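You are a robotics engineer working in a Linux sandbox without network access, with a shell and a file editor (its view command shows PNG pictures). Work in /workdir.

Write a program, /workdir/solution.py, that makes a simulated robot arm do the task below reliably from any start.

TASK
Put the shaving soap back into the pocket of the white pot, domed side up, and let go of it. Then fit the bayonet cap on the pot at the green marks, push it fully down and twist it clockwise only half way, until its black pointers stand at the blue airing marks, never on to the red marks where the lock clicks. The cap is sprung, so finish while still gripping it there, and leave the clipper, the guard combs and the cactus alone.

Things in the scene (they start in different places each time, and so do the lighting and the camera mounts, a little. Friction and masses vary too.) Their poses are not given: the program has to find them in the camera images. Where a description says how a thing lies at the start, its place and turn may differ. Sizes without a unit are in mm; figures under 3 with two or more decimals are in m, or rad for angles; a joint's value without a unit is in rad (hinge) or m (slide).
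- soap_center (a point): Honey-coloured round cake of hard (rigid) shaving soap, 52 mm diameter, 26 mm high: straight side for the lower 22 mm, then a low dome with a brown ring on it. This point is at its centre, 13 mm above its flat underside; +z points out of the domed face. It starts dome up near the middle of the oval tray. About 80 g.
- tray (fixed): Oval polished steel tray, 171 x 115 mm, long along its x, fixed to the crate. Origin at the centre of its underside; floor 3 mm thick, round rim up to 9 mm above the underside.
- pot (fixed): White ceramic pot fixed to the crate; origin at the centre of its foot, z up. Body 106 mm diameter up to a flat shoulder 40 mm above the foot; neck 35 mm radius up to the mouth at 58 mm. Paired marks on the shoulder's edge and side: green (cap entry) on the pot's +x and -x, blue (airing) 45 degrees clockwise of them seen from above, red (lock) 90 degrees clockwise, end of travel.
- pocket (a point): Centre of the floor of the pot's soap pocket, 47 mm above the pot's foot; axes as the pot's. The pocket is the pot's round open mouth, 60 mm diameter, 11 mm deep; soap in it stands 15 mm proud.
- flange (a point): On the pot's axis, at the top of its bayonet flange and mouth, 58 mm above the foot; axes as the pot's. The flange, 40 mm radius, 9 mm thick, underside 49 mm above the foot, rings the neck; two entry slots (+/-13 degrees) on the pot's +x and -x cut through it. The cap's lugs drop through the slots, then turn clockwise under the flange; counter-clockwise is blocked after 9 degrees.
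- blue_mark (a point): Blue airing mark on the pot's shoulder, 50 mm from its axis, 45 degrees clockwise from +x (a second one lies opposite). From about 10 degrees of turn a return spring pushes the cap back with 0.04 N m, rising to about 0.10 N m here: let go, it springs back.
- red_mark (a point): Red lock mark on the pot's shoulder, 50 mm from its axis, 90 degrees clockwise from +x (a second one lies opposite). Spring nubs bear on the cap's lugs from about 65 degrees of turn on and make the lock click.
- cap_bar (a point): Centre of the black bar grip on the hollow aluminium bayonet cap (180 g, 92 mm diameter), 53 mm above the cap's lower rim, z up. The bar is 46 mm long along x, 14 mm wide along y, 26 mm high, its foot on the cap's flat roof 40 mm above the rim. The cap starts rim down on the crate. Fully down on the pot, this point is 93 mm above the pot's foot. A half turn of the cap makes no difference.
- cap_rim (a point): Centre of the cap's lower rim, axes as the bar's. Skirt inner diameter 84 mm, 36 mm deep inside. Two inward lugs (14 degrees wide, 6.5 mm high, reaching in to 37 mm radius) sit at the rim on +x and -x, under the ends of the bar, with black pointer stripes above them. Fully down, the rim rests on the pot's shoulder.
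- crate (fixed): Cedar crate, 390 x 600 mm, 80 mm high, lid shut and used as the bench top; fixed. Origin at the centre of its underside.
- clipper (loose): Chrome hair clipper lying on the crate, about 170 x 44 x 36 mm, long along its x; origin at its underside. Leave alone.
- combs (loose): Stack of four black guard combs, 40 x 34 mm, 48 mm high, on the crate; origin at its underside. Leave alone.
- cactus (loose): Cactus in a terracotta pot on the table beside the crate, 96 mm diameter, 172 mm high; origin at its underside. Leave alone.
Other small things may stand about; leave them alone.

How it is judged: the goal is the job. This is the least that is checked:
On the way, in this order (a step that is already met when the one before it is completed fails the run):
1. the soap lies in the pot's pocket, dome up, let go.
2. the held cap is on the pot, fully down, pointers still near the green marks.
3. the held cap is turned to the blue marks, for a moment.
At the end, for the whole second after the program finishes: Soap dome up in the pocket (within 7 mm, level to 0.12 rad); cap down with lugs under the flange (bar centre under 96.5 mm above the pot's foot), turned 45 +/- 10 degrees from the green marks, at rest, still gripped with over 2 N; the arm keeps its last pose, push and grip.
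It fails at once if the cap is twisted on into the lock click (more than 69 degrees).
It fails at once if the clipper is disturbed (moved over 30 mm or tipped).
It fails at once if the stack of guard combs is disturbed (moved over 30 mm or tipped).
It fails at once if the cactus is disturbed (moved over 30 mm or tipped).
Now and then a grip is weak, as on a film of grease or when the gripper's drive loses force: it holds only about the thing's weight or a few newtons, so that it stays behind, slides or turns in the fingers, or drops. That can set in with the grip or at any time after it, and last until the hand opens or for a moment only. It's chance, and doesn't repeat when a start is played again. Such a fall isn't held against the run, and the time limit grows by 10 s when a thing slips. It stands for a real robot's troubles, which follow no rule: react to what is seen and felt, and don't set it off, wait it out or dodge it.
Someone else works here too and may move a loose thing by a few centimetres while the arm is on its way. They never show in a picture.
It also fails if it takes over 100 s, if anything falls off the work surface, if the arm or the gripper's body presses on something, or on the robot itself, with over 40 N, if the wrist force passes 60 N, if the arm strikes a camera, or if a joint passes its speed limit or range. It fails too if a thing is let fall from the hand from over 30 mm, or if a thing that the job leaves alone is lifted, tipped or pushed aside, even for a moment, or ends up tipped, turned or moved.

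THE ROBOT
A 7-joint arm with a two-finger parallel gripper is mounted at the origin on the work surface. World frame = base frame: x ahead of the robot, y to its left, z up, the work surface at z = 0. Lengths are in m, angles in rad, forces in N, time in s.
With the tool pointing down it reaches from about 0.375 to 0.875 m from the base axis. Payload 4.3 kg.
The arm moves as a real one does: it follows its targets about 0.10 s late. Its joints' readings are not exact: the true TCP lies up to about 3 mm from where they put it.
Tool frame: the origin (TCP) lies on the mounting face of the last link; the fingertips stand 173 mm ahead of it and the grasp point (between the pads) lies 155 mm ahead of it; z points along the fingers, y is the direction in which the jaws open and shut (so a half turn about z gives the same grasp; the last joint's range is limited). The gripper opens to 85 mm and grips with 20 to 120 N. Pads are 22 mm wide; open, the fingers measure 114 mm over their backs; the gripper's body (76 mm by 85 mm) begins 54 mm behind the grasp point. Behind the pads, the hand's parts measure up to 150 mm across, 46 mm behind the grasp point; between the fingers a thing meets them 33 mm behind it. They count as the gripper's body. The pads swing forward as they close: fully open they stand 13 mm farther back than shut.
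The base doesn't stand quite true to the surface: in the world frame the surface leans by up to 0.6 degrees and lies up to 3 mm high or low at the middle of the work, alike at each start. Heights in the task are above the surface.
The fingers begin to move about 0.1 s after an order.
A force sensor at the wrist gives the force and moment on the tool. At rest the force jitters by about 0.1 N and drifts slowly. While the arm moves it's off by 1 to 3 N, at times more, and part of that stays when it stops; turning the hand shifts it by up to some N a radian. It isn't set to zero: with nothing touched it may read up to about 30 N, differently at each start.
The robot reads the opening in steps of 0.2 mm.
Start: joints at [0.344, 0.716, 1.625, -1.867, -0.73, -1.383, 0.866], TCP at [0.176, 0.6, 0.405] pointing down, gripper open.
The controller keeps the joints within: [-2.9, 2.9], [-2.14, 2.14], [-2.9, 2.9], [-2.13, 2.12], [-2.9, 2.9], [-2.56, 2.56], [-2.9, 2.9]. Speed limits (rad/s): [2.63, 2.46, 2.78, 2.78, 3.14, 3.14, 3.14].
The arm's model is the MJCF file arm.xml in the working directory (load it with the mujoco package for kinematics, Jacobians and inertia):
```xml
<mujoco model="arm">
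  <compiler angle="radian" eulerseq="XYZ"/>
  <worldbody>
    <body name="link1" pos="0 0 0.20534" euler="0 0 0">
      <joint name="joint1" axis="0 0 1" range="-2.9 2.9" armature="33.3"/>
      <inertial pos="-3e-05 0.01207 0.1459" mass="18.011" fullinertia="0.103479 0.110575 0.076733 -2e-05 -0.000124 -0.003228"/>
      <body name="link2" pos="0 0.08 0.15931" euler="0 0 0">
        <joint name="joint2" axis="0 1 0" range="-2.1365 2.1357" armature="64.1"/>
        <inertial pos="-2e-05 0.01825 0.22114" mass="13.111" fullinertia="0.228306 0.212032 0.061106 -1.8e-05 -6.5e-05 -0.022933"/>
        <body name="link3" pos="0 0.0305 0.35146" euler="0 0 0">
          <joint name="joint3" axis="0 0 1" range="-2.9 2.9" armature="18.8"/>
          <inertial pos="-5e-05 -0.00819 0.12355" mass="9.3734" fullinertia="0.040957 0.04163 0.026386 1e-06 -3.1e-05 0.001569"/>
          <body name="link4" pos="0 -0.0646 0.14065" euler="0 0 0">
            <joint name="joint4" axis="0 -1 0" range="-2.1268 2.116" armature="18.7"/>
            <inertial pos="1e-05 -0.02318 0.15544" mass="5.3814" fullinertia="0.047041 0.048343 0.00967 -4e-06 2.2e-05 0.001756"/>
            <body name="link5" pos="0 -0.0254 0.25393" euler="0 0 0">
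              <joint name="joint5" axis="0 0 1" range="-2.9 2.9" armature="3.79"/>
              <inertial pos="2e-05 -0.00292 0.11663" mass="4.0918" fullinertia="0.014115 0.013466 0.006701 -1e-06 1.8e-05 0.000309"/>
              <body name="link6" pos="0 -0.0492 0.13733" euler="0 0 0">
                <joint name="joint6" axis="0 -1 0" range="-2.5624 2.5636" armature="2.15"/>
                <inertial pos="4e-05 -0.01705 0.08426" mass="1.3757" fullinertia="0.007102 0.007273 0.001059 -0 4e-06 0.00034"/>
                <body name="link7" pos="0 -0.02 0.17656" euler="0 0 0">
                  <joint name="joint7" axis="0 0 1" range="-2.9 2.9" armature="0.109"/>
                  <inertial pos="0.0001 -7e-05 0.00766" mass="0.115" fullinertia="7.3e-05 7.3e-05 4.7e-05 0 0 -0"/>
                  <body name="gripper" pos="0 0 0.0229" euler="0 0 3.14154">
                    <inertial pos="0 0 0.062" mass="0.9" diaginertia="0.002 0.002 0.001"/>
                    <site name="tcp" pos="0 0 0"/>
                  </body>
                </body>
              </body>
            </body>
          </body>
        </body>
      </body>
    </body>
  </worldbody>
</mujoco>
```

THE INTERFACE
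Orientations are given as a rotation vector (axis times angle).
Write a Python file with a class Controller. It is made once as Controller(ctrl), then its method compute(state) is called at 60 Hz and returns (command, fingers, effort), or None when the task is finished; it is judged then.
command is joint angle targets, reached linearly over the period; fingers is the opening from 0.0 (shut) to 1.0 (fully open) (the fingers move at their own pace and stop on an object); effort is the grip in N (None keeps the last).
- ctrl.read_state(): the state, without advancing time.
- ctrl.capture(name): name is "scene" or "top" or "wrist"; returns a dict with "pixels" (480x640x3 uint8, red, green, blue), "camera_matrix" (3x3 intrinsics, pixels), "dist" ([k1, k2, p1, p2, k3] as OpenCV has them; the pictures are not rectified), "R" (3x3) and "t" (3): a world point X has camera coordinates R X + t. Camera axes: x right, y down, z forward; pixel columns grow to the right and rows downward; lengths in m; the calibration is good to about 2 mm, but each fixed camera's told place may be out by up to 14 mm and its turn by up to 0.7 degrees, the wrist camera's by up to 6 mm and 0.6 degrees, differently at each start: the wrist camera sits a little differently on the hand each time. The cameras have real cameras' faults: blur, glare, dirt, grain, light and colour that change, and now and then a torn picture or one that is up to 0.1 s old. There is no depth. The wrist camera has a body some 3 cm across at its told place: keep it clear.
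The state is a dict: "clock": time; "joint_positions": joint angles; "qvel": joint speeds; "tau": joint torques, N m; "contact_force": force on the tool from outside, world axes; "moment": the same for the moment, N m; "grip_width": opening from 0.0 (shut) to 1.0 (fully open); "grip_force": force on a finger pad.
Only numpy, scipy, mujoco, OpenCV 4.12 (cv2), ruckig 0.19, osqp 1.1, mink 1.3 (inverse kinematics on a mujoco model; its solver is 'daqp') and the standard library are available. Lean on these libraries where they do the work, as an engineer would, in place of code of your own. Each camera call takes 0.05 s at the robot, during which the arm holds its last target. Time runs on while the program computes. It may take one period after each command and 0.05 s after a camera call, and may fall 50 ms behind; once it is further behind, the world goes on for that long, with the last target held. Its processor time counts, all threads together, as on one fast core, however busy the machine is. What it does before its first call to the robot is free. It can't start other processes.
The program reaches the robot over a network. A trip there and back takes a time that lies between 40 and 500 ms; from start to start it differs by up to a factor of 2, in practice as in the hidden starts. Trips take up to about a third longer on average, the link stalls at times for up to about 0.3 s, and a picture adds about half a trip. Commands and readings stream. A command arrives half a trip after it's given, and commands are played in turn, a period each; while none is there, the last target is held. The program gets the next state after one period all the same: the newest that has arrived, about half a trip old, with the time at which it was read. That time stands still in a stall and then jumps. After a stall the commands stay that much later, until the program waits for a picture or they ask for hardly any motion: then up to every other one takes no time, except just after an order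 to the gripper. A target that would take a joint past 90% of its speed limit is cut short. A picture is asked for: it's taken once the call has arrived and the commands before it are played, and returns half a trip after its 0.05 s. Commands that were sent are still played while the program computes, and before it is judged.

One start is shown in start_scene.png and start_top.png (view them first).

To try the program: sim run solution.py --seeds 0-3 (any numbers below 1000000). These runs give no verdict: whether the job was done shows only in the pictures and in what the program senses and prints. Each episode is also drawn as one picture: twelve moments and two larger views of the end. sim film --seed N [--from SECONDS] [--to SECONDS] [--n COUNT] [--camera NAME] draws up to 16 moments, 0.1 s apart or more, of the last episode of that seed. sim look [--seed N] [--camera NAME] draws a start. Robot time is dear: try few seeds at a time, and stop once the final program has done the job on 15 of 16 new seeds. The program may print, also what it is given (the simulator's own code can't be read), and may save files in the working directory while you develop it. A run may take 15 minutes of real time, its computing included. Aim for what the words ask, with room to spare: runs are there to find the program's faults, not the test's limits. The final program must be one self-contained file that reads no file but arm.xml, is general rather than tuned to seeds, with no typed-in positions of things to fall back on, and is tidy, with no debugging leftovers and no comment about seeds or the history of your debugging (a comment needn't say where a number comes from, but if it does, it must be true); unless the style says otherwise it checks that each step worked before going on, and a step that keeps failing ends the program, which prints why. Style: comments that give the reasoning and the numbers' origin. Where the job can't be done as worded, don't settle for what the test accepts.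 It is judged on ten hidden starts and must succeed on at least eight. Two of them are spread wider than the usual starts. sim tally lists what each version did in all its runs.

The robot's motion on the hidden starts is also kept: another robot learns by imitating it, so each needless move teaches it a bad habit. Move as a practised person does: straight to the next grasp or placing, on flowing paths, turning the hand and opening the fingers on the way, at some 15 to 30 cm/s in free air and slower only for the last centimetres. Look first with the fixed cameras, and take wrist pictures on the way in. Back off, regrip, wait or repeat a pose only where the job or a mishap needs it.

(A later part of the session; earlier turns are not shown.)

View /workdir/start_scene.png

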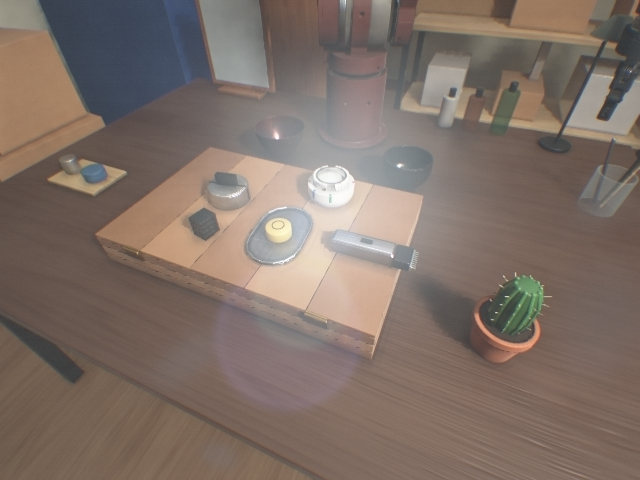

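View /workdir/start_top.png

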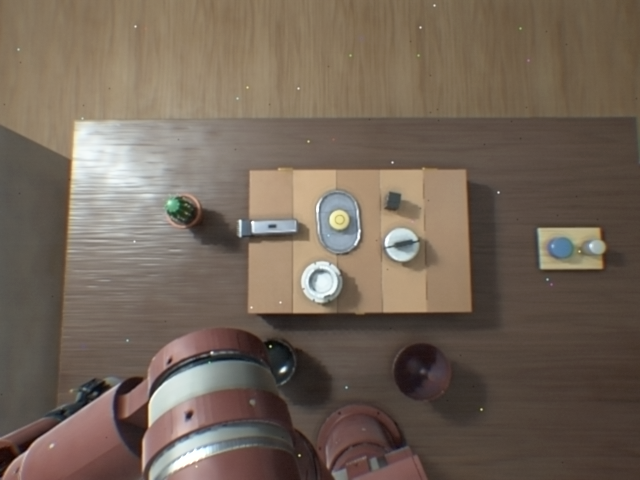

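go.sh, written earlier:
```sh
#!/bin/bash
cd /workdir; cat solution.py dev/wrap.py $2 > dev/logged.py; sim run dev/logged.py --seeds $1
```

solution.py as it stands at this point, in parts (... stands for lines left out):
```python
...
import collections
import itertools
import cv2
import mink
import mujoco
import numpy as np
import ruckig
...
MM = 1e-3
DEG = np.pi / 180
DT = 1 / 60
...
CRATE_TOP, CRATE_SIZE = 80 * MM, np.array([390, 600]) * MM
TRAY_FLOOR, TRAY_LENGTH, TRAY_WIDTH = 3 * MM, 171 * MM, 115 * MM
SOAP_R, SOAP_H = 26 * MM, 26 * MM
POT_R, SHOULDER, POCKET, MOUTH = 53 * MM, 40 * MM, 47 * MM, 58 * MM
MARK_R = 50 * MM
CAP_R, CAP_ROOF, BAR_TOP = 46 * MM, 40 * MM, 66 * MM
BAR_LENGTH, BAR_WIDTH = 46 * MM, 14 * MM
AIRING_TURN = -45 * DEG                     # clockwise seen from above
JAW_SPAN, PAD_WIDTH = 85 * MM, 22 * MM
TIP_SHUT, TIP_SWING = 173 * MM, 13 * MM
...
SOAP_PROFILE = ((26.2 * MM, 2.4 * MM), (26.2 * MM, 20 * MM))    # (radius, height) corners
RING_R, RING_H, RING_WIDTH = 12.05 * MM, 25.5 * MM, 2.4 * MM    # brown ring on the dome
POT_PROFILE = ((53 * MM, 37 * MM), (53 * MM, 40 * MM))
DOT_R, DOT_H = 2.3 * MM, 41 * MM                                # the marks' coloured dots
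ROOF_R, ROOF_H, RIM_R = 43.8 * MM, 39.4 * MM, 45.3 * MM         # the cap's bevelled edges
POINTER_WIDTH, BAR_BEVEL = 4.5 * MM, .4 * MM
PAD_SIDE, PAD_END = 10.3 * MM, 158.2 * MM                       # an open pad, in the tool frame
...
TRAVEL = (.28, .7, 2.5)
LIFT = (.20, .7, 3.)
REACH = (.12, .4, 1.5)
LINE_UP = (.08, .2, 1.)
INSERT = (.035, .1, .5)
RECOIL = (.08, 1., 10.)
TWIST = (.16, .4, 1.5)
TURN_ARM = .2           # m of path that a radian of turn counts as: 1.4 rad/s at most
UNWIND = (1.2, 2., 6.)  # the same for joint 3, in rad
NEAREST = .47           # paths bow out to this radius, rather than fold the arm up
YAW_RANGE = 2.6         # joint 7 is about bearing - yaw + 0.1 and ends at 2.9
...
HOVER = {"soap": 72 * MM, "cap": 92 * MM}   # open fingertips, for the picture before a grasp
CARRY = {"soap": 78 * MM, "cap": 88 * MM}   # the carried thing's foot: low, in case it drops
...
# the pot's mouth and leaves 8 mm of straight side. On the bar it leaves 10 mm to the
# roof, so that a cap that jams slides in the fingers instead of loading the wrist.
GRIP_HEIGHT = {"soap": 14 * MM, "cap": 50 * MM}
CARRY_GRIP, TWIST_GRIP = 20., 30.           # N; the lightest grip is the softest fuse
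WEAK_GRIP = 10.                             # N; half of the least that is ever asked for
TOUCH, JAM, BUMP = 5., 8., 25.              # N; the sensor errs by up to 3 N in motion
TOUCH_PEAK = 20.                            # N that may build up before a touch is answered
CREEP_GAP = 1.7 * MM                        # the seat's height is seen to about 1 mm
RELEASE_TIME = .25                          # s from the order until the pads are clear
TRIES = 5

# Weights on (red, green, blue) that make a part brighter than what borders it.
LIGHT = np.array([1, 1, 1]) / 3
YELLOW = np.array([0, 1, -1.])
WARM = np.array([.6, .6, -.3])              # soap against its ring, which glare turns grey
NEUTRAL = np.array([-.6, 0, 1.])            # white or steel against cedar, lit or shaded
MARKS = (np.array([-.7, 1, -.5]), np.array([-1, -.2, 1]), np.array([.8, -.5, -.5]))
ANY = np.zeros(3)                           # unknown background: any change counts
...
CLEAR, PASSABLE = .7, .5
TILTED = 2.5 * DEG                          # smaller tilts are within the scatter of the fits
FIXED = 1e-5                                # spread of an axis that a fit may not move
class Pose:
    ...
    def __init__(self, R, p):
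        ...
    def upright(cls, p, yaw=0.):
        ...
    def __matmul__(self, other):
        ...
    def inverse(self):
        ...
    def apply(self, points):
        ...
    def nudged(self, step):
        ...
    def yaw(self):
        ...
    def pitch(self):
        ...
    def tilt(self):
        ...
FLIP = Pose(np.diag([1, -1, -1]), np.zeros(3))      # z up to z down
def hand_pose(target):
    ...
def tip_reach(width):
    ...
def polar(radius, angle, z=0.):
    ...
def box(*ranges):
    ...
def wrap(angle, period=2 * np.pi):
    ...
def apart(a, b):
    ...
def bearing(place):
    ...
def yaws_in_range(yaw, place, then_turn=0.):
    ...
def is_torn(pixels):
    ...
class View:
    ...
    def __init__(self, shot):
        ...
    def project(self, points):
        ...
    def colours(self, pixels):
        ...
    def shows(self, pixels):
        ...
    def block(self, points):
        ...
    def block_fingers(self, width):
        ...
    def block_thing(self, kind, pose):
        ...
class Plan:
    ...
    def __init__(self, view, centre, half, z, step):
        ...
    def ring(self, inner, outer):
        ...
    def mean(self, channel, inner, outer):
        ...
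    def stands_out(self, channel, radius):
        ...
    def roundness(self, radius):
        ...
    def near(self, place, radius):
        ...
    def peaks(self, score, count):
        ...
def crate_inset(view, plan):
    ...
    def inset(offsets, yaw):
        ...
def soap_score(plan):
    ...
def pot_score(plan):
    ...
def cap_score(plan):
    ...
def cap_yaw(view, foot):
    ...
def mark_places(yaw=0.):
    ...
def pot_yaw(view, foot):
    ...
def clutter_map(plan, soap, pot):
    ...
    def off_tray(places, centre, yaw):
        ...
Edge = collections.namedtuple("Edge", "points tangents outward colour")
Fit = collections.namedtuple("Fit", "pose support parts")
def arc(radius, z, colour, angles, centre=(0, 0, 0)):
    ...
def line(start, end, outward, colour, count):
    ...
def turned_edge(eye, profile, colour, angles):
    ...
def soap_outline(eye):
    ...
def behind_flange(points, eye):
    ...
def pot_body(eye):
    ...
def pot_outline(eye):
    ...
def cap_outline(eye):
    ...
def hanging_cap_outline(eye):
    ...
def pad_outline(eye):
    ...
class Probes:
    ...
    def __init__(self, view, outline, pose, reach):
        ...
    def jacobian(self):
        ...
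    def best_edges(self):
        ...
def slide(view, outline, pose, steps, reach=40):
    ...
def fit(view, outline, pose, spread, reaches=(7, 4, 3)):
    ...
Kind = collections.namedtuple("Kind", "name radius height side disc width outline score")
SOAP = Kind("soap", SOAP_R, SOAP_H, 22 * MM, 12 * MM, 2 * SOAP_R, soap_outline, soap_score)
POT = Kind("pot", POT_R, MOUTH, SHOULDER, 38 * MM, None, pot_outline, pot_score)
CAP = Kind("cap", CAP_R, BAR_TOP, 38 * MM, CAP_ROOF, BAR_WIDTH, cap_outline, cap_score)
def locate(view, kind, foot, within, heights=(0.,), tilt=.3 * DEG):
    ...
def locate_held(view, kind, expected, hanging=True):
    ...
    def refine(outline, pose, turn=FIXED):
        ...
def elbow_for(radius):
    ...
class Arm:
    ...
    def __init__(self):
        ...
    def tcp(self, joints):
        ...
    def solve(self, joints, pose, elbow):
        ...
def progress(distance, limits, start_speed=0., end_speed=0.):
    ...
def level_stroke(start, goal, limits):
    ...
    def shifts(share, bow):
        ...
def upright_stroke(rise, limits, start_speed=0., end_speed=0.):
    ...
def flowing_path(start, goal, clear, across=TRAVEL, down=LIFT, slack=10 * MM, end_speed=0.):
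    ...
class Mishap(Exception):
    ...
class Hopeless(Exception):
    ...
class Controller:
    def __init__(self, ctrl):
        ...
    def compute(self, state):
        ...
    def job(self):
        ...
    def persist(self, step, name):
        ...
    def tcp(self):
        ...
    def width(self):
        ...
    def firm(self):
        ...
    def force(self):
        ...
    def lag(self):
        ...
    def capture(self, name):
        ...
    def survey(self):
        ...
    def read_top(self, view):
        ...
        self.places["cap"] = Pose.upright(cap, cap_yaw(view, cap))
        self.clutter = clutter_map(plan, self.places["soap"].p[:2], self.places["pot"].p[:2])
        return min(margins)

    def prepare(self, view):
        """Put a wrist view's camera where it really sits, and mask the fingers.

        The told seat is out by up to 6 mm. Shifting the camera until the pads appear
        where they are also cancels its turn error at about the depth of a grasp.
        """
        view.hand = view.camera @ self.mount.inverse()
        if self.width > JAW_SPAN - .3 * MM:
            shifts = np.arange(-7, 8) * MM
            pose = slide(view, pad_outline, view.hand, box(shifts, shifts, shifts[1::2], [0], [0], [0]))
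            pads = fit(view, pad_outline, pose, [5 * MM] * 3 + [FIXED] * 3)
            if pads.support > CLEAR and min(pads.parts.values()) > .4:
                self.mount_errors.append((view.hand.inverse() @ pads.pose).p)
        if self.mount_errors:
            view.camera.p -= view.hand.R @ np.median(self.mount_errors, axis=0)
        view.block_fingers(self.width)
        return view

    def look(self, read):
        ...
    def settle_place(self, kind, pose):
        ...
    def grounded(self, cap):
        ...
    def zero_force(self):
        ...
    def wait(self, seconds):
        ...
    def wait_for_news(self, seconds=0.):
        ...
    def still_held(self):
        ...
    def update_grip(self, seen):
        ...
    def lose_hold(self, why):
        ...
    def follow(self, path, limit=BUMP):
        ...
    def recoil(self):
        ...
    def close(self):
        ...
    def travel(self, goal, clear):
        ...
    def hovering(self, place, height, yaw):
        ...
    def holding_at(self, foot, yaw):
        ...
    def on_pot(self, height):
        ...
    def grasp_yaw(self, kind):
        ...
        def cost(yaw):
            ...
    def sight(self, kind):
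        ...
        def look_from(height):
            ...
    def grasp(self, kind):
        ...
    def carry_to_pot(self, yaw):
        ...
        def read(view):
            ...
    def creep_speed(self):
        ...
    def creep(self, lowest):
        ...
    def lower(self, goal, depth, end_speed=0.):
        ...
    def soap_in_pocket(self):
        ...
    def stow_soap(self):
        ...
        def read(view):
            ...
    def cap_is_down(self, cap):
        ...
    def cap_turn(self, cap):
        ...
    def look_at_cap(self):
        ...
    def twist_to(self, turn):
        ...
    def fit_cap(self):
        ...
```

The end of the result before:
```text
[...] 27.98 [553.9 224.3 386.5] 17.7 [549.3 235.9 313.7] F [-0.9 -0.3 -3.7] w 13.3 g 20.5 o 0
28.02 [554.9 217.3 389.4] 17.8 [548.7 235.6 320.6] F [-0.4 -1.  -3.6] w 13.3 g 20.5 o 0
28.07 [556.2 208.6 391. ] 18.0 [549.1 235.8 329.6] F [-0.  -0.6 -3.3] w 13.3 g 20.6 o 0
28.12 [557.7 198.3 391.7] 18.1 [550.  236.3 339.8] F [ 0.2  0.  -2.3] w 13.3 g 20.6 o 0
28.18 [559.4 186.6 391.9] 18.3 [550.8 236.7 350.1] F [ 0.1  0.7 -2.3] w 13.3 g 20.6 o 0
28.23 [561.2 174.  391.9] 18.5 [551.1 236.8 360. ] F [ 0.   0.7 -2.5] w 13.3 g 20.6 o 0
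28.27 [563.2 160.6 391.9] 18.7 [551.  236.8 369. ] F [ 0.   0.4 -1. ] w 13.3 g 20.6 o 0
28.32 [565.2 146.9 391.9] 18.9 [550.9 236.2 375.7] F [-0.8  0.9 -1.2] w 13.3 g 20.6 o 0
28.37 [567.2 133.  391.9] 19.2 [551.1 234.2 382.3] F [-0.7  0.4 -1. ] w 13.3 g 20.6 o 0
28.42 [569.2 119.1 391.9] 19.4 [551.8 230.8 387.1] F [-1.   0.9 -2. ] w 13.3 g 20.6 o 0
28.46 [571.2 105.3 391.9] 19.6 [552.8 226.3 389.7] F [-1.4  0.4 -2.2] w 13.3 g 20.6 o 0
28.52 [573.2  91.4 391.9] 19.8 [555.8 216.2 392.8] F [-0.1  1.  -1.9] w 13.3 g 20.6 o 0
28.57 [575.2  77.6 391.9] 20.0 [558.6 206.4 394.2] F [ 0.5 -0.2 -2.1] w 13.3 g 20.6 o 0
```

```bash
cd /workdir && sed -i "s|# the seat's height is seen to about 1 mm|# touches came up to 1.4 mm before the seen height|" solution.py && grep -n "^CREEP_GAP" solution.py && md5sum solution.py && sim run solution.py --seeds 200-203
```

```text
71:CREEP_GAP = 1.7 * MM                        # touches came up to 1.4 mm before the seen height
045a4aa629e3b4e1357db510d46f0a38  solution.py
seed 200: ran (25.71 s, 0.07 s of it while the program computed)
  peaks (forces smoothed over 0.04 s; joint_speed as a share of its limit): {'wrist_N': 23.02, 'joint_speed': 0.55}
  printed:
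    5.1 s, putting the soap in the pocket: the pads don't show, so the wrist camera's seat is unknown.
    Done: the cap is held 44.5 degrees from the green marks.
seed 201: ran (27.5 s, 0.08 s of it while the program computed)
  peaks (forces smoothed over 0.04 s; joint_speed as a share of its limit): {'wrist_N': 20.06, 'joint_speed': 0.45}
  printed:
    Done: the cap is held 44.6 degrees from the green marks.
seed 202: ran (27.04 s, 0.07 s of it while the program computed)
  peaks (forces smoothed over 0.04 s; joint_speed as a share of its limit): {'wrist_N': 17.71, 'joint_speed': 0.45}
  printed:
    Done: the cap is held 44.8 degrees from the green marks.
seed 203: ran (30.16 s, 0.33 s of it while the program computed)
  peaks (forces smoothed over 0.04 s; joint_speed as a share of its limit): {'wrist_N': 22.03, 'joint_speed': 0.48}; upsets: ['cap was moved 23 mm at 4.3 s']
  printed:
    Done: the cap is held 44.6 degrees from the green marks.
seed 200 drawn, picture: /workdir/pics/film_34_200.png
seed 201 drawn, picture: /workdir/pics/film_34_201.png
seed 202 drawn, picture: /workdir/pics/film_34_202.png
seed 203 drawn, picture: /workdir/pics/film_34_203.png
4 run
```

```bash
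cd /workdir && dev/go.sh 200 && cat > dev/t15.py <<'E'
import sys,glob,pickle,os; sys.path.insert(0,'dev'); sys.path.insert(0,'.')
import numpy as np, cv2, solution as S
from solution import *
np.set_printoptions(precision=1,suppress=True,linewidth=190); arm=S.Arm()
fs=sorted(glob.glob('data/r_*.pkl'),key=os.path.getmtime); ims=[]
for f in fs:
    D=pickle.load(open(f,'rb')); sh=[s for s in D['shots'] if s['cam']=='wrist']; mount=None; print(f)
    for s in sh:
        v=View(s)
        if mount is None: mount=arm.tcp(s['state']['joint_positions']).inverse()@v.camera
        if s['state']['grip_width']*85<84.7: continue
        v.hand=v.camera@mount.inverse()
        shifts = np.arange(-7, 8) * MM
        pose = slide(v, pad_outline, v.hand, box(shifts, shifts, shifts[1::2], [0], [0], [0]))
        pads = fit(v, pad_outline, pose, [5 * MM] * 3 + [FIXED] * 3)
        print('   %.1f'%s['state']['clock'],(v.hand.inverse()@pads.pose).p*1e3,'%.2f'%pads.support,['%.2f'%x for x in pads.parts.values()],'' if pads.support>CLEAR and min(pads.parts.values())>.4 else 'REJ')
        if f==fs[-1]:
            im=cv2.resize(s['pixels'][:,:,::-1],None,fx=2,fy=2,interpolation=cv2.INTER_CUBIC)
            for e in pad_outline(None):
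                for p in v.project(pads.pose.apply(e.points)): cv2.circle(im,tuple(np.round(p*2+.5).astype(int)),1,(0,255,0),-1)
            ims.append(im[420:820,200:1100])
cv2.imwrite('pics/pads.png',np.vstack(ims[:4]))
E
python dev/t15.py
```

```text
seed 200: ran (25.76 s, 0.11 s of it while the program computed)
  peaks (forces smoothed over 0.04 s; joint_speed as a share of its limit): {'wrist_N': 21.34, 'joint_speed': 0.55}
  printed:
      0.7 lag 0.37 {'soap': array([ 540., -195.]), 'cap': array([470. , 172.5]), 'pot': array([527.5,   0. ])} capyaw 170
    id 216000
      5.2 look x1 | [ 545.6 -186.1   84.4] y-0.0 t0.0 s0.93
    5.2 s, putting the soap in the pocket: the pads don't show, so the wrist camera's seat is unknown.
      5.7 look x1 | [ 545.4 -187.8   85.1] y-0.0 t0.0 s0.93
      9.6 look x1 | [532.2   6.5 161. ] y73.7 t0.0 s0.84 | [532.3   9.5  82.4] y158.0 t0.0 s0.99
            vs expected [-1.3  0.4  0.7] pitch 0.0 grip 21.0 N 50.6 mm F [ 0.4 -0.1 -0.7] dpot [-0.6  2.3  2.4]
     10.7 entry servo err [-0.  -0.2]
     12.4 look x1 | [530.8   7.8 127.4] y-0.0 t0.0 s0.88 | [532.3   9.4  82.2] y157.9 t0.0 s0.97
     14.7 look x1 | [474.9 183.4  83.3] y169.6 t0.0 s0.95
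     18.5 look x1 | [533.3   9.4 172. ] y-22.5 t0.0 s0.88 | [533.2   9.4  82.2] y157.8 t0.0 s0.97
            vs expected [1.  0.8 1.5] pitch 0.0 grip 21.3 N 13.3 mm F [-0.3  0.1 -1.7] dpot [ 0.9 -0.  -0. ]
     19.7 entry servo err [0.4 0.3]
     22.0 creep True foot-seat -1.2 [-0.1  1.2  5.6] r 0.53
     24.4 look x1 | [533.2   8.5 122. ] y-66.3 t0.0 s0.95
            vs expected [ 0.2 -0.1  1.1] pitch -0.0 grip 31.3 N 13.3 mm F [ 3.3  0.8 20.3] dpot [-0.1 -0.9 39.8]
    Done: the cap is held 44.5 degrees from the green marks.
    mount [ 1.4 -0.4  1.2]
seed 200 drawn, picture: /workdir/pics/film_35_200.png
1 run
data/r_263067.pkl
   0.9 [ 0.7  4.1 -2.7] 1.00 ['1.00', '1.00', '1.00', '1.00'] 
   5.0 [ 0.9  4.1 -3.2] 1.00 ['1.00', '1.00', '1.00', '1.00'] 
   12.1 [ 0.9  4.1 -3.1] 1.00 ['1.00', '1.00', '1.00', '1.00'] 
   14.6 [ 1.   4.  -3.7] 0.99 ['0.99', '0.98', '1.00', '1.00'] 
data/r_198037.pkl
   0.9 [ 4.6  0.  -3.6] 1.00 ['1.00', '1.00', '1.00', '0.99'] 
   5.2 [ 4.9 -0.1 -4.1] 0.90 ['1.00', '1.00', '0.79', '0.83'] 
   12.5 [ 4.7 -0.1 -3.7] 0.87 ['1.00', '1.00', '0.55', '0.94'] 
   14.4 [ 4.8 -0.1 -3.9] 0.98 ['1.00', '1.00', '0.92', '1.00'] 
data/r_212044.pkl
   0.8 [ 1.9 -4.3 -4.2] 0.95 ['1.00', '0.79', '1.00', '1.00'] 
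   5.0 [ 2.  -4.1 -4.7] 0.96 ['1.00', '1.00', '0.93', '0.93'] 
   18.3 [ 1.9 -4.1 -4.6] 1.00 ['1.00', '1.00', '1.00', '1.00'] 
   20.1 [ 1.9 -4.1 -4.1] 0.99 ['1.00', '0.96', '1.00', '1.00'] 
data/r_227027.pkl
   0.9 [-2.6  1.9 -4.3] 0.88 ['0.65', '0.87', '1.00', '1.00'] 
   5.3 [-2.3  2.  -4.3] 1.00 ['1.00', '1.00', '1.00', '1.00'] 
   12.0 [-2.4  2.  -4.2] 1.00 ['1.00', '1.00', '1.00', '1.00'] 
   12.7 [-2.4  2.  -4.2] 1.00 ['1.00', '1.00', '1.00', '1.00'] 
   14.8 [-2.3  1.9 -4.2] 1.00 ['1.00', '1.00', '1.00', '1.00'] 
   21.8 [-2.4  1.9 -4.1] 1.00 ['1.00', '1.00', '1.00', '1.00'] 
data/r_203925.pkl
   1.0 [-1.8  2.4 -1.7] 1.00 ['1.00', '1.00', '1.00', '1.00'] 
   4.8 [-1.7  2.5 -1.4] 0.96 ['0.93', '1.00', '1.00', '0.93'] 
   9.6 [-1.8  2.5 -1.5] 1.00 ['1.00', '0.98', '1.00', '1.00'] 
   17.5 [-1.8  2.5 -1.6] 0.98 ['1.00', '1.00', '1.00', '0.93'] 
   20.5 [-1.7  2.5 -1.7] 1.00 ['1.00', '1.00', '1.00', '1.00'] 
   25.3 [-2.   2.5 -1.4] 0.96 ['1.00', '1.00', '1.00', '0.82'] 
data/r_234055.pkl
   0.9 [-2.  -0.  -3.5] 1.00 ['1.00', '1.00', '1.00', '1.00'] 
   5.1 [-2.1  0.1 -3.8] 0.96 ['0.85', '1.00', '1.00', '1.00'] 
   10.3 [-2.2  0.1 -3.6] 0.93 ['1.00', '0.73', '1.00', '1.00'] 
   17.5 [-1.9  0.1 -4. ] 1.00 ['1.00', '1.00', '1.00', '1.00'] 
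   20.3 [-2.   0.1 -2.8] 0.94 ['0.77', '1.00', '1.00', '1.00'] 
   26.6 [-2.4 -0.  -3.1] 1.00 ['1.00', '1.00', '1.00', '1.00'] 
   36.3 [-2.4 -0.1 -3.1] 1.00 ['1.00', '1.00', '1.00', '1.00'] 
data/r_237913.pkl
   0.6 [-0.7 -3.   4.2] 0.96 ['1.00', '1.00', '1.00', '0.86'] 
   4.3 [-0.1 -2.9  3.1] 0.96 ['1.00', '1.00', '0.93', '0.90'] 
   11.3 [-0.4 -2.9  3.5] 0.96 ['1.00', '1.00', '0.93', '0.92'] 
   14.2 [-0.2 -2.9  3.3] 0.96 ['1.00', '1.00', '1.00', '0.86'] 
data/r_192918.pkl
   1.1 [ 0.6 -2.1  3.9] 1.00 ['1.00', '1.00', '1.00', '0.98'] 
   4.5 [ 1.1 -2.1  3. ] 0.96 ['1.00', '0.93', '0.92', '1.00'] 
   12.6 [ 0.7 -2.1  3.4] 0.92 ['1.00', '1.00', '0.84', '0.85'] 
   14.7 [ 0.9 -2.1  3.2] 0.93 ['1.00', '1.00', '0.88', '0.83'] 
data/r_232080.pkl
   1.1 [4.2 2.9 2.3] 0.93 ['1.00', '1.00', '1.00', '0.73'] 
   5.1 [4.7 2.8 1.3] 0.96 ['1.00', '1.00', '1.00', '0.84'] 
   12.6 [4.7 2.9 1.5] 0.95 ['1.00', '1.00', '1.00', '0.81'] 
   15.6 [4.6 2.8 1.8] 0.92 ['1.00', '1.00', '0.99', '0.69'] 
data/r_208997.pkl
   1.1 [-2.9  1.8 -3.5] 0.96 ['1.00', '1.00', '0.86', '1.00'] 
   4.6 [-2.4  1.7 -4.2] 0.89 ['1.00', '0.93', '0.64', '1.00'] 
   11.0 [-2.7  1.8 -3.8] 1.00 ['1.00', '1.00', '1.00', '1.00'] 
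   18.8 [-2.7  1.8 -3.7] 0.93 ['1.00', '1.00', '0.71', '1.00'] 
   21.4 [-2.8  1.6 -3.5] 1.00 ['1.00', '1.00', '0.98', '1.00'] 
   47.9 [-3.1  1.7 -3.4] 0.95 ['1.00', '1.00', '0.79', '1.00'] 
data/r_212928.pkl
   0.8 [ 1.2  6.2 -1.1] 0.89 ['1.00', '1.00', '1.00', '0.57'] 
   4.0 [ 2.   6.3 -2.2] 0.88 ['1.00', '1.00', '0.71', '0.79'] 
   11.7 [ 1.7  6.2 -1.8] 0.95 ['1.00', '1.00', '0.93', '0.86'] 
   13.9 [ 1.5  6.2 -1.8] 0.77 ['1.00', '1.00', '1.00', '0.07'] REJ
data/r_199089.pkl
   1.1 [-1.9  3.7  0.4] 0.98 ['1.00', '1.00', '1.00', '0.93'] 
   5.4 [-1.3  3.6 -0. ] 0.96 ['1.00', '0.93', '0.93', '1.00'] 
   13.5 [-1.3  3.6 -0.3] 1.00 ['1.00', '1.00', '1.00', '1.00'] 
   15.8 [-1.5  3.6  0.1] 0.98 ['1.00', '1.00', '1.00', '0.93'] 
data/r_239992.pkl
   1.1 [-2.2 -0.5 -1.4] 1.00 ['1.00', '1.00', '1.00', '1.00'] 
   5.9 [-1.7 -0.7 -2. ] 1.00 ['1.00', '1.00', '1.00', '0.99'] 
   13.4 [-1.9 -0.6 -1.8] 1.00 ['1.00', '1.00', '1.00', '0.98'] 
   15.8 [-1.9 -0.5 -2. ] 1.00 ['1.00', '1.00', '1.00', '1.00'] 
data/r_216000.pkl
   0.7 [ 1.  -0.5  1.9] 0.79 ['1.00', '1.00', '1.00', '0.18'] REJ
   5.2 [ 1.4 -0.4  1.3] 0.82 ['1.00', '1.00', '1.00', '0.29'] REJ
   5.7 [ 1.4 -0.4  1.2] 0.89 ['1.00', '1.00', '1.00', '0.57'] 
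   12.4 [ 1.3 -0.4  1.5] 0.77 ['1.00', '1.00', '1.00', '0.07'] REJ
   14.7 [ 1.8 -0.2  0.8] 0.71 ['1.00', '1.00', '0.07', '0.79'] REJ
```

View /workdir/pics/pads.png

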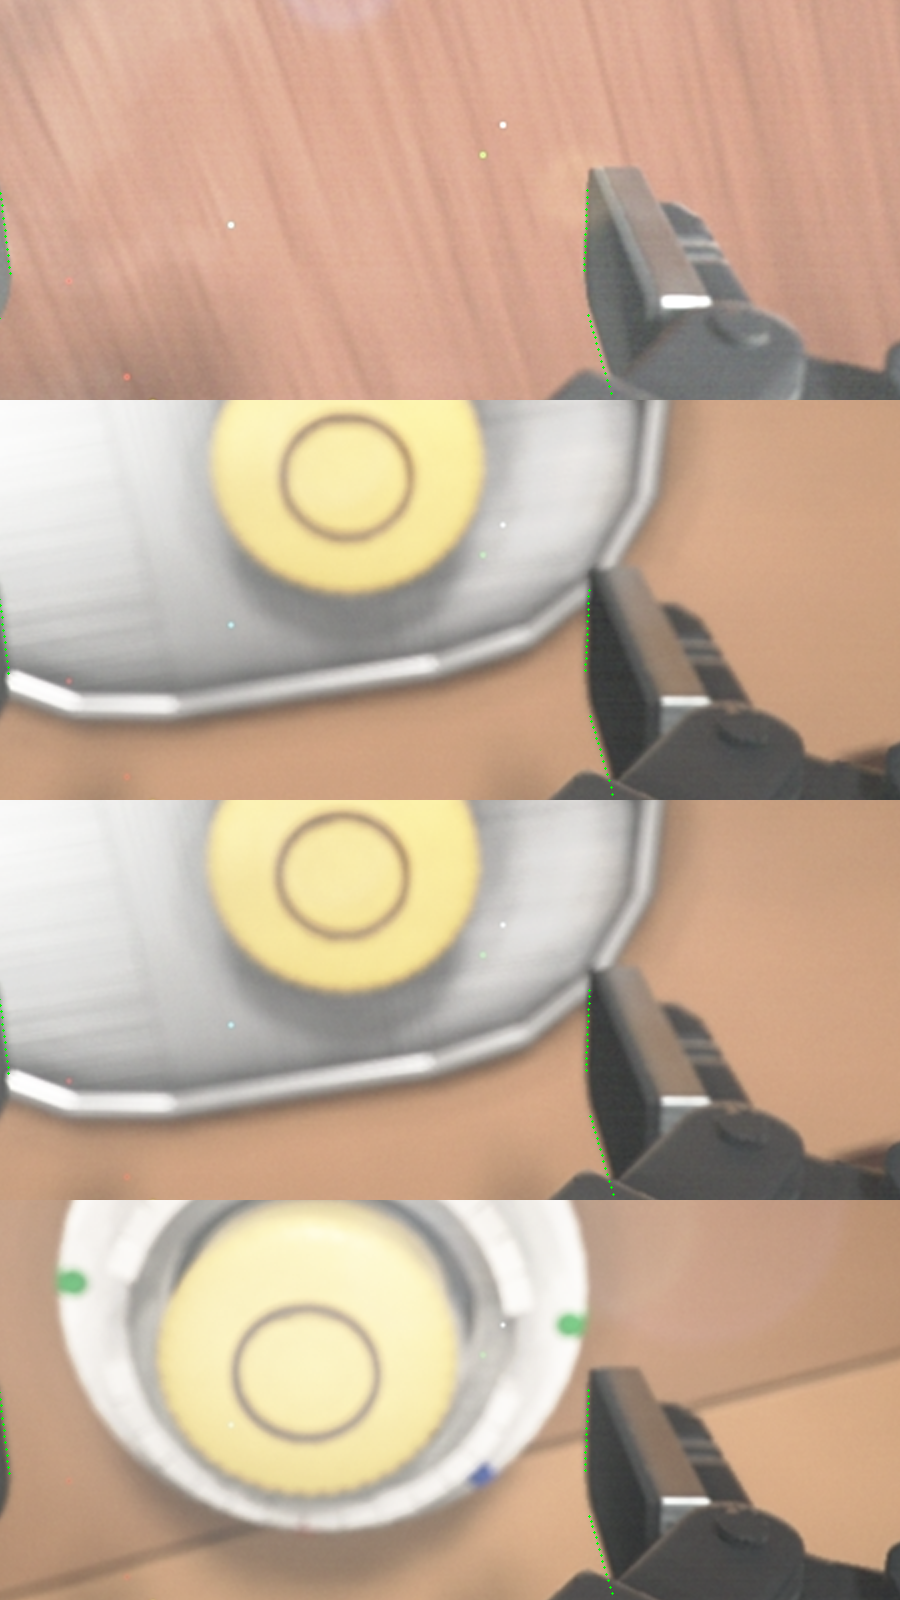

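```bash
cd /workdir && cat > dev/t16.py <<'E'
import sys,glob,pickle,os; sys.path.insert(0,'dev'); sys.path.insert(0,'.')
import numpy as np, cv2, solution as S
from solution import *
np.set_printoptions(precision=2,suppress=True,linewidth=190); arm=S.Arm()
fs=sorted(glob.glob('data/r_*.pkl'),key=os.path.getmtime); G=np.array([0,0,PAD_END])
def out(eye): return [e._replace(points=e.points-G) for e in pad_outline(eye)]
for f in fs:
    D=pickle.load(open(f,'rb')); sh=[s for s in D['shots'] if s['cam']=='wrist']; mount=None; print(f)
    for s in sh:
        v=View(s)
        if mount is None: mount=arm.tcp(s['state']['joint_positions']).inverse()@v.camera
        if s['state']['grip_width']*85<84.7: continue
        v.hand=v.camera@mount.inverse(); mid=v.hand.nudged([*G,0,0,0])
        shifts = np.arange(-7, 8) * MM
        pose = slide(v, out, mid, box(shifts, shifts, shifts[1::2], [0], [0], [0]))
        txt=''
        for sp in ([FIXED]*3,[.6*DEG]*3,[2*DEG]*3):
            pads = fit(v, out, pose, [5 * MM] * 3 + sp); d=mid.inverse()@pads.pose
            txt+=' | %s %s min %.2f'%(np.round(d.p*1e3,1),np.round(cv2.Rodrigues(d.R)[0].ravel()/DEG,1) if sp[0]>FIXED else '',min(pads.parts.values()))
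        print(txt)
print(mount.p,mount.R)
E
python dev/t16.py
```

```text
data/r_263067.pkl
 | [ 0.7  4.1 -2.7]  min 1.00 | [ 0.7  4.1 -2.8] [-0.1  0.   0.1] min 1.00 | [ 0.7  4.1 -2.8] [-0.2  0.2  0. ] min 1.00
 | [ 0.9  4.1 -3.2]  min 1.00 | [ 0.8  4.1 -3.3] [-0.1  0.1  0.1] min 1.00 | [ 0.9  4.1 -3.4] [-0.2  0.4  0. ] min 1.00
 | [ 0.9  4.1 -3.1]  min 1.00 | [ 0.8  4.2 -3.1] [-0.1  0.1  0.1] min 1.00 | [ 0.9  4.1 -3.2] [-0.2  0.4 -0. ] min 1.00
 | [ 1.   4.  -3.7]  min 0.98 | [ 1.   4.  -3.7] [-0.1 -0.  -0.1] min 0.98 | [ 1.   3.9 -3.8] [-0.4 -0.2 -0.3] min 0.98
data/r_198037.pkl
 | [ 4.6  0.  -3.6]  min 0.99 | [ 4.4  0.1 -3.8] [-0.2 -0.   0.2] min 0.96 | [ 4.4  0.1 -3.8] [-0.2 -0.1  0.3] min 0.95
 | [ 4.9 -0.1 -4.1]  min 0.79 | [ 4.7  0.  -4.4] [-0.2 -0.   0.3] min 0.74 | [ 4.6  0.  -4.4] [-0.2 -0.2  0.3] min 0.73
 | [ 4.7 -0.1 -3.7]  min 0.55 | [ 4.6  0.  -3.9] [-0.1  0.   0.2] min 0.59 | [ 4.6  0.  -4. ] [-0.2  0.2  0.2] min 0.59
 | [ 4.8 -0.1 -3.9]  min 0.92 | [ 4.6  0.1 -4.2] [-0.2  0.   0.3] min 0.93 | [ 4.6  0.1 -4.3] [-0.2  0.2  0.4] min 0.93
data/r_212044.pkl
 | [ 1.9 -4.3 -4.2]  min 0.79 | [ 1.9 -4.3 -4.2] [ 0.1 -0.1 -0. ] min 0.86 | [ 1.9 -4.3 -4.2] [ 0.  -0.5 -0.1] min 0.93
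 | [ 2.  -4.1 -4.7]  min 0.93 | [ 2.  -4.2 -4.6] [ 0.1 -0.1 -0.1] min 1.00 | [ 2.  -4.2 -4.6] [ 0.  -0.3 -0.2] min 1.00
 | [ 1.9 -4.1 -4.6]  min 1.00 | [ 2.  -4.1 -4.5] [ 0.1 -0.  -0.1] min 1.00 | [ 2.  -4.1 -4.5] [ 0.1 -0.2 -0.1] min 1.00
 | [ 1.9 -4.1 -4.1]  min 0.96 | [ 1.9 -4.1 -4.1] [ 0. -0. -0.] min 0.96 | [ 1.9 -4.  -4.1] [ 0.1 -0.1  0. ] min 0.96
data/r_227027.pkl
 | [-2.6  1.9 -4.3]  min 0.65 | [-2.6  1.9 -4.3] [-0.1  0.1  0.1] min 0.66 | [-2.5  1.9 -4.3] [-0.1  0.3  0.1] min 0.66
 | [-2.3  2.  -4.3]  min 1.00 | [-2.3  2.  -4.4] [-0.1  0.1  0.1] min 1.00 | [-2.1  2.  -4.4] [-0.2  0.7  0. ] min 1.00
 | [-2.4  2.  -4.2]  min 1.00 | [-2.4  2.  -4.3] [-0.1  0.1  0.1] min 1.00 | [-2.3  2.  -4.3] [-0.2  0.4  0. ] min 1.00
 | [-2.4  2.  -4.2]  min 1.00 | [-2.4  2.  -4.3] [-0.1  0.1  0.1] min 1.00 | [-2.3  2.  -4.3] [-0.2  0.3  0. ] min 1.00
 | [-2.3  1.9 -4.2]  min 1.00 | [-2.4  2.  -4.3] [-0.1  0.1  0.1] min 1.00 | [-2.3  2.  -4.3] [-0.2  0.5  0.1] min 1.00
 | [-2.4  1.9 -4.1]  min 1.00 | [-2.5  2.  -4.3] [-0.1  0.1  0.1] min 1.00 | [-2.4  2.  -4.3] [-0.1  0.3  0.1] min 1.00
data/r_203925.pkl
 | [-1.8  2.4 -1.7]  min 1.00 | [-1.7  2.4 -1.6] [ 0.2 -0.  -0.2] min 1.00 | [-1.7  2.4 -1.6] [ 0.2 -0.1 -0.2] min 1.00
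 | [-1.7  2.5 -1.4]  min 0.93 | [-1.5  2.5 -1.5] [ 0.2  0.1 -0.2] min 1.00 | [-1.4  2.5 -1.5] [ 0.2  0.5 -0.3] min 0.93
 | [-1.8  2.5 -1.5]  min 0.98 | [-1.7  2.5 -1.3] [ 0.2  0.1 -0.2] min 0.99 | [-1.6  2.5 -1.3] [ 0.4  0.4 -0. ] min 0.99
 | [-1.8  2.5 -1.6]  min 0.93 | [-1.7  2.5 -1.5] [ 0.2  0.  -0.1] min 1.00 | [-1.7  2.5 -1.4] [0.4 0.  0. ] min 1.00
 | [-1.7  2.5 -1.7]  min 1.00 | [-1.6  2.4 -1.6] [ 0.2  0.  -0.1] min 1.00 | [-1.6  2.5 -1.6] [0.4 0.2 0. ] min 1.00
 | [-2.   2.5 -1.4]  min 0.82 | [-1.9  2.5 -1.3] [ 0.1  0.1 -0.1] min 0.91 | [-1.8  2.5 -1.3] [ 0.2  0.2 -0. ] min 0.91
data/r_234055.pkl
 | [-2.  -0.  -3.5]  min 1.00 | [-2.   0.  -3.6] [-0.1 -0.   0.1] min 1.00 | [-2.1  0.  -3.6] [-0.1 -0.1  0.1] min 1.00
 | [-2.1  0.1 -3.8]  min 0.85 | [-2.1  0.1 -3.8] [-0.1  0.  -0. ] min 0.92 | [-2.   0.1 -3.8] [-0.2  0.1 -0.1] min 0.92
 | [-2.2  0.1 -3.6]  min 0.73 | [-2.2  0.2 -3.6] [-0.1  0.   0. ] min 0.73 | [-2.2  0.1 -3.6] [-0.1  0.1  0. ] min 0.70
 | [-1.9  0.1 -4. ]  min 1.00 | [-1.9  0.1 -4. ] [-0.1  0.1 -0. ] min 1.00 | [-1.8  0.  -4. ] [-0.1  0.3 -0.1] min 1.00
 | [-2.   0.1 -2.8]  min 0.77 | [-2.1  0.2 -2.9] [-0.1  0.   0.2] min 0.77 | [-2.1  0.2 -2.9] [-0.   0.   0.3] min 0.77
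 | [-2.4 -0.  -3.1]  min 1.00 | [-2.5  0.  -3.3] [-0.2  0.1  0.2] min 1.00 | [-2.5  0.  -3.4] [-0.1  0.3  0.3] min 1.00
 | [-2.4 -0.1 -3.1]  min 1.00 | [-2.5 -0.  -3.2] [-0.1  0.   0.1] min 1.00 | [-2.5 -0.  -3.2] [-0.   0.1  0.2] min 1.00
data/r_237913.pkl
 | [-0.7 -3.   4.2]  min 0.86 | [-0.5 -3.   4.4] [ 0.2 -0.  -0.2] min 0.86 | [-0.6 -3.   4.4] [ 0.3 -0.1 -0.2] min 0.86
 | [-0.1 -2.9  3.1]  min 0.90 | [ 0.1 -2.9  3.4] [ 0.2 -0.  -0.2] min 0.93 | [ 0.1 -3.   3.4] [ 0.2  0.  -0.4] min 0.93
 | [-0.4 -2.9  3.5]  min 0.92 | [-0.3 -3.   3.8] [ 0.3  0.  -0.2] min 0.89 | [-0.3 -3.   4. ] [ 0.5 -0.1 -0.1] min 0.91
 | [-0.2 -2.9  3.3]  min 0.86 | [-0.  -2.9  3.7] [ 0.3 -0.  -0.3] min 0.93 | [-0.  -2.9  3.7] [ 0.4 -0.1 -0.2] min 1.00
data/r_192918.pkl
 | [ 0.6 -2.1  3.9]  min 0.98 | [ 0.5 -2.1  3.8] [-0.   0.1  0.1] min 0.97 | [ 0.6 -2.1  3.8] [0.1 0.5 0.2] min 0.93
 | [ 1.1 -2.1  3. ]  min 0.92 | [ 1.  -2.1  2.9] [0.1 0.  0.1] min 0.88 | [ 1.1 -2.   3. ] [0.2 0.4 0.3] min 0.89
 | [ 0.7 -2.1  3.4]  min 0.84 | [ 0.7 -2.1  3.4] [0.  0.1 0.1] min 0.84 | [ 0.8 -2.1  3.4] [0.1 0.5 0.1] min 0.84
 | [ 0.9 -2.1  3.2]  min 0.83 | [ 0.9 -2.1  3.2] [0.1 0.1 0.1] min 0.83 | [ 0.9 -2.   3.3] [0.3 0.3 0.3] min 0.84
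data/r_232080.pkl
 | [4.2 2.9 2.3]  min 0.73 | [4.1 2.9 2.3] [-0.1  0.   0.1] min 0.73 | [4.1 3.  2.3] [0.  0.1 0.2] min 0.73
 | [4.7 2.8 1.3]  min 0.84 | [4.6 2.8 1.3] [-0.1 -0.   0. ] min 0.71 | [4.5 2.8 1.3] [-0.1 -0.3  0. ] min 0.71
 | [4.7 2.9 1.5]  min 0.81 | [4.6 2.9 1.5] [0.  0.  0.1] min 0.82 | [4.6 2.9 1.6] [0.2 0.1 0.2] min 0.82
 | [4.6 2.8 1.8]  min 0.69 | [4.4 2.9 1.7] [-0.1  0.1  0.2] min 0.70 | [4.4 2.9 1.8] [0.1 0.2 0.4] min 0.71
data/r_208997.pkl
 | [-2.9  1.8 -3.5]  min 0.86 | [-2.8  1.7 -3. ] [ 0.2 -0.  -0.3] min 1.00 | [-2.7  1.6 -3. ] [ 0.1 -0.1 -0.5] min 1.00
 | [-2.4  1.7 -4.2]  min 0.64 | [-2.3  1.6 -3.8] [ 0.2  0.1 -0.3] min 0.89 | [-2.2  1.6 -3.8] [ 0.1  0.3 -0.5] min 0.89
 | [-2.7  1.8 -3.8]  min 1.00 | [-2.5  1.6 -3.4] [ 0.3  0.  -0.3] min 1.00 | [-2.5  1.6 -3.4] [ 0.2  0.1 -0.4] min 1.00
 | [-2.7  1.8 -3.7]  min 0.71 | [-2.5  1.7 -3.2] [ 0.3  0.  -0.4] min 1.00 | [-2.5  1.6 -3.2] [ 0.3  0.2 -0.5] min 1.00
 | [-2.8  1.6 -3.5]  min 0.98 | [-2.8  1.6 -3.4] [ 0.2  0.1 -0.1] min 1.00 | [-2.7  1.6 -3.3] [ 0.2  0.4 -0.1] min 1.00
 | [-3.1  1.7 -3.4]  min 0.79 | [-3.   1.6 -3.1] [ 0.2  0.  -0.1] min 0.86 | [-3.   1.6 -3. ] [ 0.4  0.2 -0. ] min 0.86
data/r_212928.pkl
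 | [ 1.2  6.2 -1.1]  min 0.57 | [ 1.7  6.2 -1. ] [ 0.2  0.  -0.4] min 0.86 | [ 1.7  6.1 -1. ] [ 0.1  0.1 -0.6] min 0.86
 | [ 2.   6.3 -2.2]  min 0.71 | [ 2.2  6.1 -1.7] [ 0.3  0.  -0.4] min 0.86 | [ 2.2  6.  -1.6] [ 0.2  0.2 -0.5] min 0.86
 | [ 1.7  6.2 -1.8]  min 0.86 | [ 1.9  6.1 -1.5] [ 0.3  0.  -0.3] min 0.91 | [ 1.9  6.1 -1.4] [ 0.2 -0.  -0.4] min 0.92
 | [ 1.5  6.2 -1.8]  min 0.07 | [ 2.1  6.2 -1.7] [ 0.3  0.  -0.4] min 0.86 | [ 2.1  6.2 -1.7] [ 0.1  0.1 -0.6] min 0.86
data/r_199089.pkl
 | [-1.9  3.7  0.4]  min 0.93 | [-1.9  3.7  0.4] [-0.1 -0.   0. ] min 0.93 | [-1.9  3.7  0.4] [-0.1 -0.  -0. ] min 0.93
 | [-1.3  3.6 -0. ]  min 0.93 | [-1.3  3.6 -0.1] [-0.1  0.   0.1] min 1.00 | [-1.2  3.6 -0.1] [-0.3  0.2 -0.1] min 1.00
 | [-1.3  3.6 -0.3]  min 1.00 | [-1.4  3.6 -0.3] [-0.  -0.   0.1] min 1.00 | [-1.4  3.6 -0.3] [ 0.  -0.1  0.1] min 1.00
 | [-1.5  3.6  0.1]  min 0.93 | [-1.5  3.6 -0. ] [-0.  -0.   0.1] min 0.92 | [-1.6  3.6  0. ] [ 0.  -0.2  0.1] min 0.85
data/r_239992.pkl
 | [-2.2 -0.5 -1.4]  min 1.00 | [-2.2 -0.5 -1.4] [-0.1  0.   0. ] min 1.00 | [-2.2 -0.5 -1.4] [-0.1  0.1 -0. ] min 1.00
 | [-1.7 -0.7 -2. ]  min 0.99 | [-1.8 -0.7 -2. ] [-0.1 -0.   0. ] min 1.00 | [-1.8 -0.7 -2. ] [-0.1 -0.   0. ] min 1.00
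 | [-1.9 -0.6 -1.8]  min 0.98 | [-1.9 -0.6 -1.9] [-0.1  0.1  0. ] min 0.97 | [-1.8 -0.6 -1.9] [-0.1  0.3 -0. ] min 0.97
 | [-1.9 -0.5 -2. ]  min 1.00 | [-1.8 -0.5 -2. ] [-0.1  0.  -0.1] min 1.00 | [-1.7 -0.6 -2.1] [-0.3  0.1 -0.3] min 1.00
data/r_216000.pkl
 | [ 1.  -0.5  1.9]  min 0.18 | [ 1.6 -0.4  2. ] [ 0.3 -0.  -0.4] min 0.90 | [ 1.6 -0.4  2.1] [ 0.4 -0.2 -0.5] min 0.97
 | [ 1.4 -0.4  1.3]  min 0.29 | [ 1.9 -0.4  1.5] [ 0.4 -0.  -0.4] min 1.00 | [ 2.  -0.4  1.5] [ 0.4  0.  -0.5] min 0.93
 | [ 1.4 -0.4  1.2]  min 0.57 | [ 1.9 -0.4  1.4] [ 0.3 -0.  -0.4] min 1.00 | [ 2.  -0.4  1.5] [ 0.3 -0.1 -0.5] min 1.00
 | [ 1.3 -0.4  1.5]  min 0.07 | [ 1.9 -0.4  1.7] [ 0.4  0.  -0.5] min 0.99 | [ 2.  -0.4  1.7] [ 0.3  0.1 -0.6] min 0.99
 | [ 1.8 -0.2  0.8]  min 0.07 | [ 2.  -0.4  1.7] [ 0.5 -0.  -0.4] min 0.99 | [ 2.  -0.5  1.7] [ 0.5  0.1 -0.4] min 0.99
[0.07 0.02 0.03] [[ 0.   -0.96 -0.28]
 [ 1.    0.   -0.  ]
 [ 0.   -0.28  0.96]]
```

```bash
cd /workdir && python - <<'E'
s=open('solution.py').read()
old=s[s.index('        The told seat is out by up to 6 mm. Shifting'):s.index('        if self.mount_errors:\n            view.camera.p')]
new='''        The told seat is out by up to 6 mm and 0.6 degrees. The fit to the pads allows for both,
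        but only the shift midway between them is sure enough to use. Undoing that shift
        also cancels most of the turn error at the depth of a grasp.
        """
        view.hand = view.camera @ self.mount.inverse()
        if self.width > JAW_SPAN - .3 * MM:
            shifts = np.arange(-7, 8) * MM
            pose = slide(view, pad_outline, view.hand, box(shifts, shifts, shifts[1::2], [0], [0], [0]))
            pads = fit(view, pad_outline, pose, [5 * MM] * 3 + [.6 * DEG] * 3)
            if pads.support > CLEAR and min(pads.parts.values()) > .4:
                midway = np.array([0, 0, PAD_END])
                self.mount_errors.append((view.hand.inverse() @ pads.pose).apply(midway) - midway)
'''
s=s.replace(old,new); open('solution.py','w').write(s)
E
cat > dev/t17.py <<'E'
import sys,glob,pickle,os; sys.path.insert(0,'dev'); sys.path.insert(0,'.')
import numpy as np, solution as S
from solution import *
np.set_printoptions(precision=1,suppress=True,linewidth=190); arm=S.Arm(); rng=np.random.default_rng(0)
class C(S.Controller):
    def __init__(s): s.arm=arm; s.mount=None; s.mount_errors=[]
for f in sorted(glob.glob('data/r_*.pkl'),key=os.path.getmtime):
    D=pickle.load(open(f,'rb')); sh=[s for s in D['shots'] if s['cam']=='wrist' and s['state']['grip_width']*85>84.7]; out=[]
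    base=None
    for k in range(7):
        # a new told mount: true seat + shift of 6 mm and a further turn
        d=rng.normal(size=3); d*=6e-3/np.linalg.norm(d); r=rng.normal(size=3); r*=.6*DEG/np.linalg.norm(r)
        if k==1: r=np.array([0,0,.5*DEG])
        if k==2: r=np.array([0,0,-.5*DEG])
        c=C()
        for s in sh:
            c.state=s['state']; v=View(s)
            if k: v.camera=v.camera.nudged(np.r_[d-m0.R.T@base,r])
            if c.mount is None: c.mount=c.tcp.inverse()@v.camera
            c.prepare(v)
        if k==0: base=np.median(c.mount_errors,0); m0=c.mount; print(f,base*1e3,'spread',np.ptp(c.mount_errors,axis=0)*1e3,end=' ')
        out.append('%d/%d'%(len(c.mount_errors),len(sh)))
    print(out)
E
python dev/t17.py
```

```text
data/r_263067.pkl [ 0.8  4.1 -3.2] spread [0.4 0.2 0.9] ['4/4', '4/4', '4/4', '4/4', '4/4', '4/4', '4/4']
data/r_198037.pkl [ 4.6  0.  -4.1] spread [0.3 0.  0.6] ['4/4', '4/4', '4/4', '4/4', '4/4', '4/4', '3/4']
data/r_212044.pkl [ 2.  -4.1 -4.3] spread [0.1 0.2 0.4] ['4/4', '4/4', '4/4', '4/4', '4/4', '4/4', '4/4']
data/r_227027.pkl [-2.4  2.  -4.3] spread [0.3 0.1 0.1] ['6/6', '6/6', '6/6', '6/6', '6/6', '6/6', '6/6']
data/r_203925.pkl [-1.7  2.5 -1.5] spread [0.3 0.1 0.3] ['6/6', '6/6', '6/6', '6/6', '6/6', '6/6', '6/6']
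data/r_234055.pkl [-2.1  0.1 -3.6] spread [0.6 0.2 1.2] ['7/7', '7/7', '7/7', '7/7', '7/7', '7/7', '6/7']
data/r_237913.pkl [-0.1 -3.   3.7] spread [0.6 0.1 1. ] ['4/4', '4/4', '3/4', '4/4', '4/4', '4/4', '4/4']
data/r_192918.pkl [ 0.8 -2.1  3.3] spread [0.5 0.  0.9] ['4/4', '4/4', '4/4', '4/4', '4/4', '4/4', '4/4']
data/r_232080.pkl [4.5 2.9 1.6] spread [0.5 0.1 1. ] ['4/4', '4/4', '4/4', '4/4', '4/4', '4/4', '4/4']
data/r_208997.pkl [-2.7  1.6 -3.3] spread [0.7 0.1 0.8] ['6/6', '6/6', '6/6', '6/6', '6/6', '6/6', '6/6']
data/r_212928.pkl [ 2.   6.1 -1.6] spread [0.5 0.1 0.7] ['4/4', '4/4', '4/4', '4/4', '4/4', '4/4', '4/4']
data/r_199089.pkl [-1.5  3.6 -0. ] spread [0.6 0.1 0.7] ['4/4', '4/4', '4/4', '4/4', '4/4', '4/4', '4/4']
data/r_239992.pkl [-1.9 -0.6 -1.9] spread [0.4 0.1 0.6] ['4/4', '4/4', '4/4', '4/4', '4/4', '4/4', '4/4']
data/r_216000.pkl [ 1.9 -0.4  1.7] spread [0.3 0.1 0.6] ['5/5', '5/5', '5/5', '5/5', '5/5', '5/5', '5/5']
```

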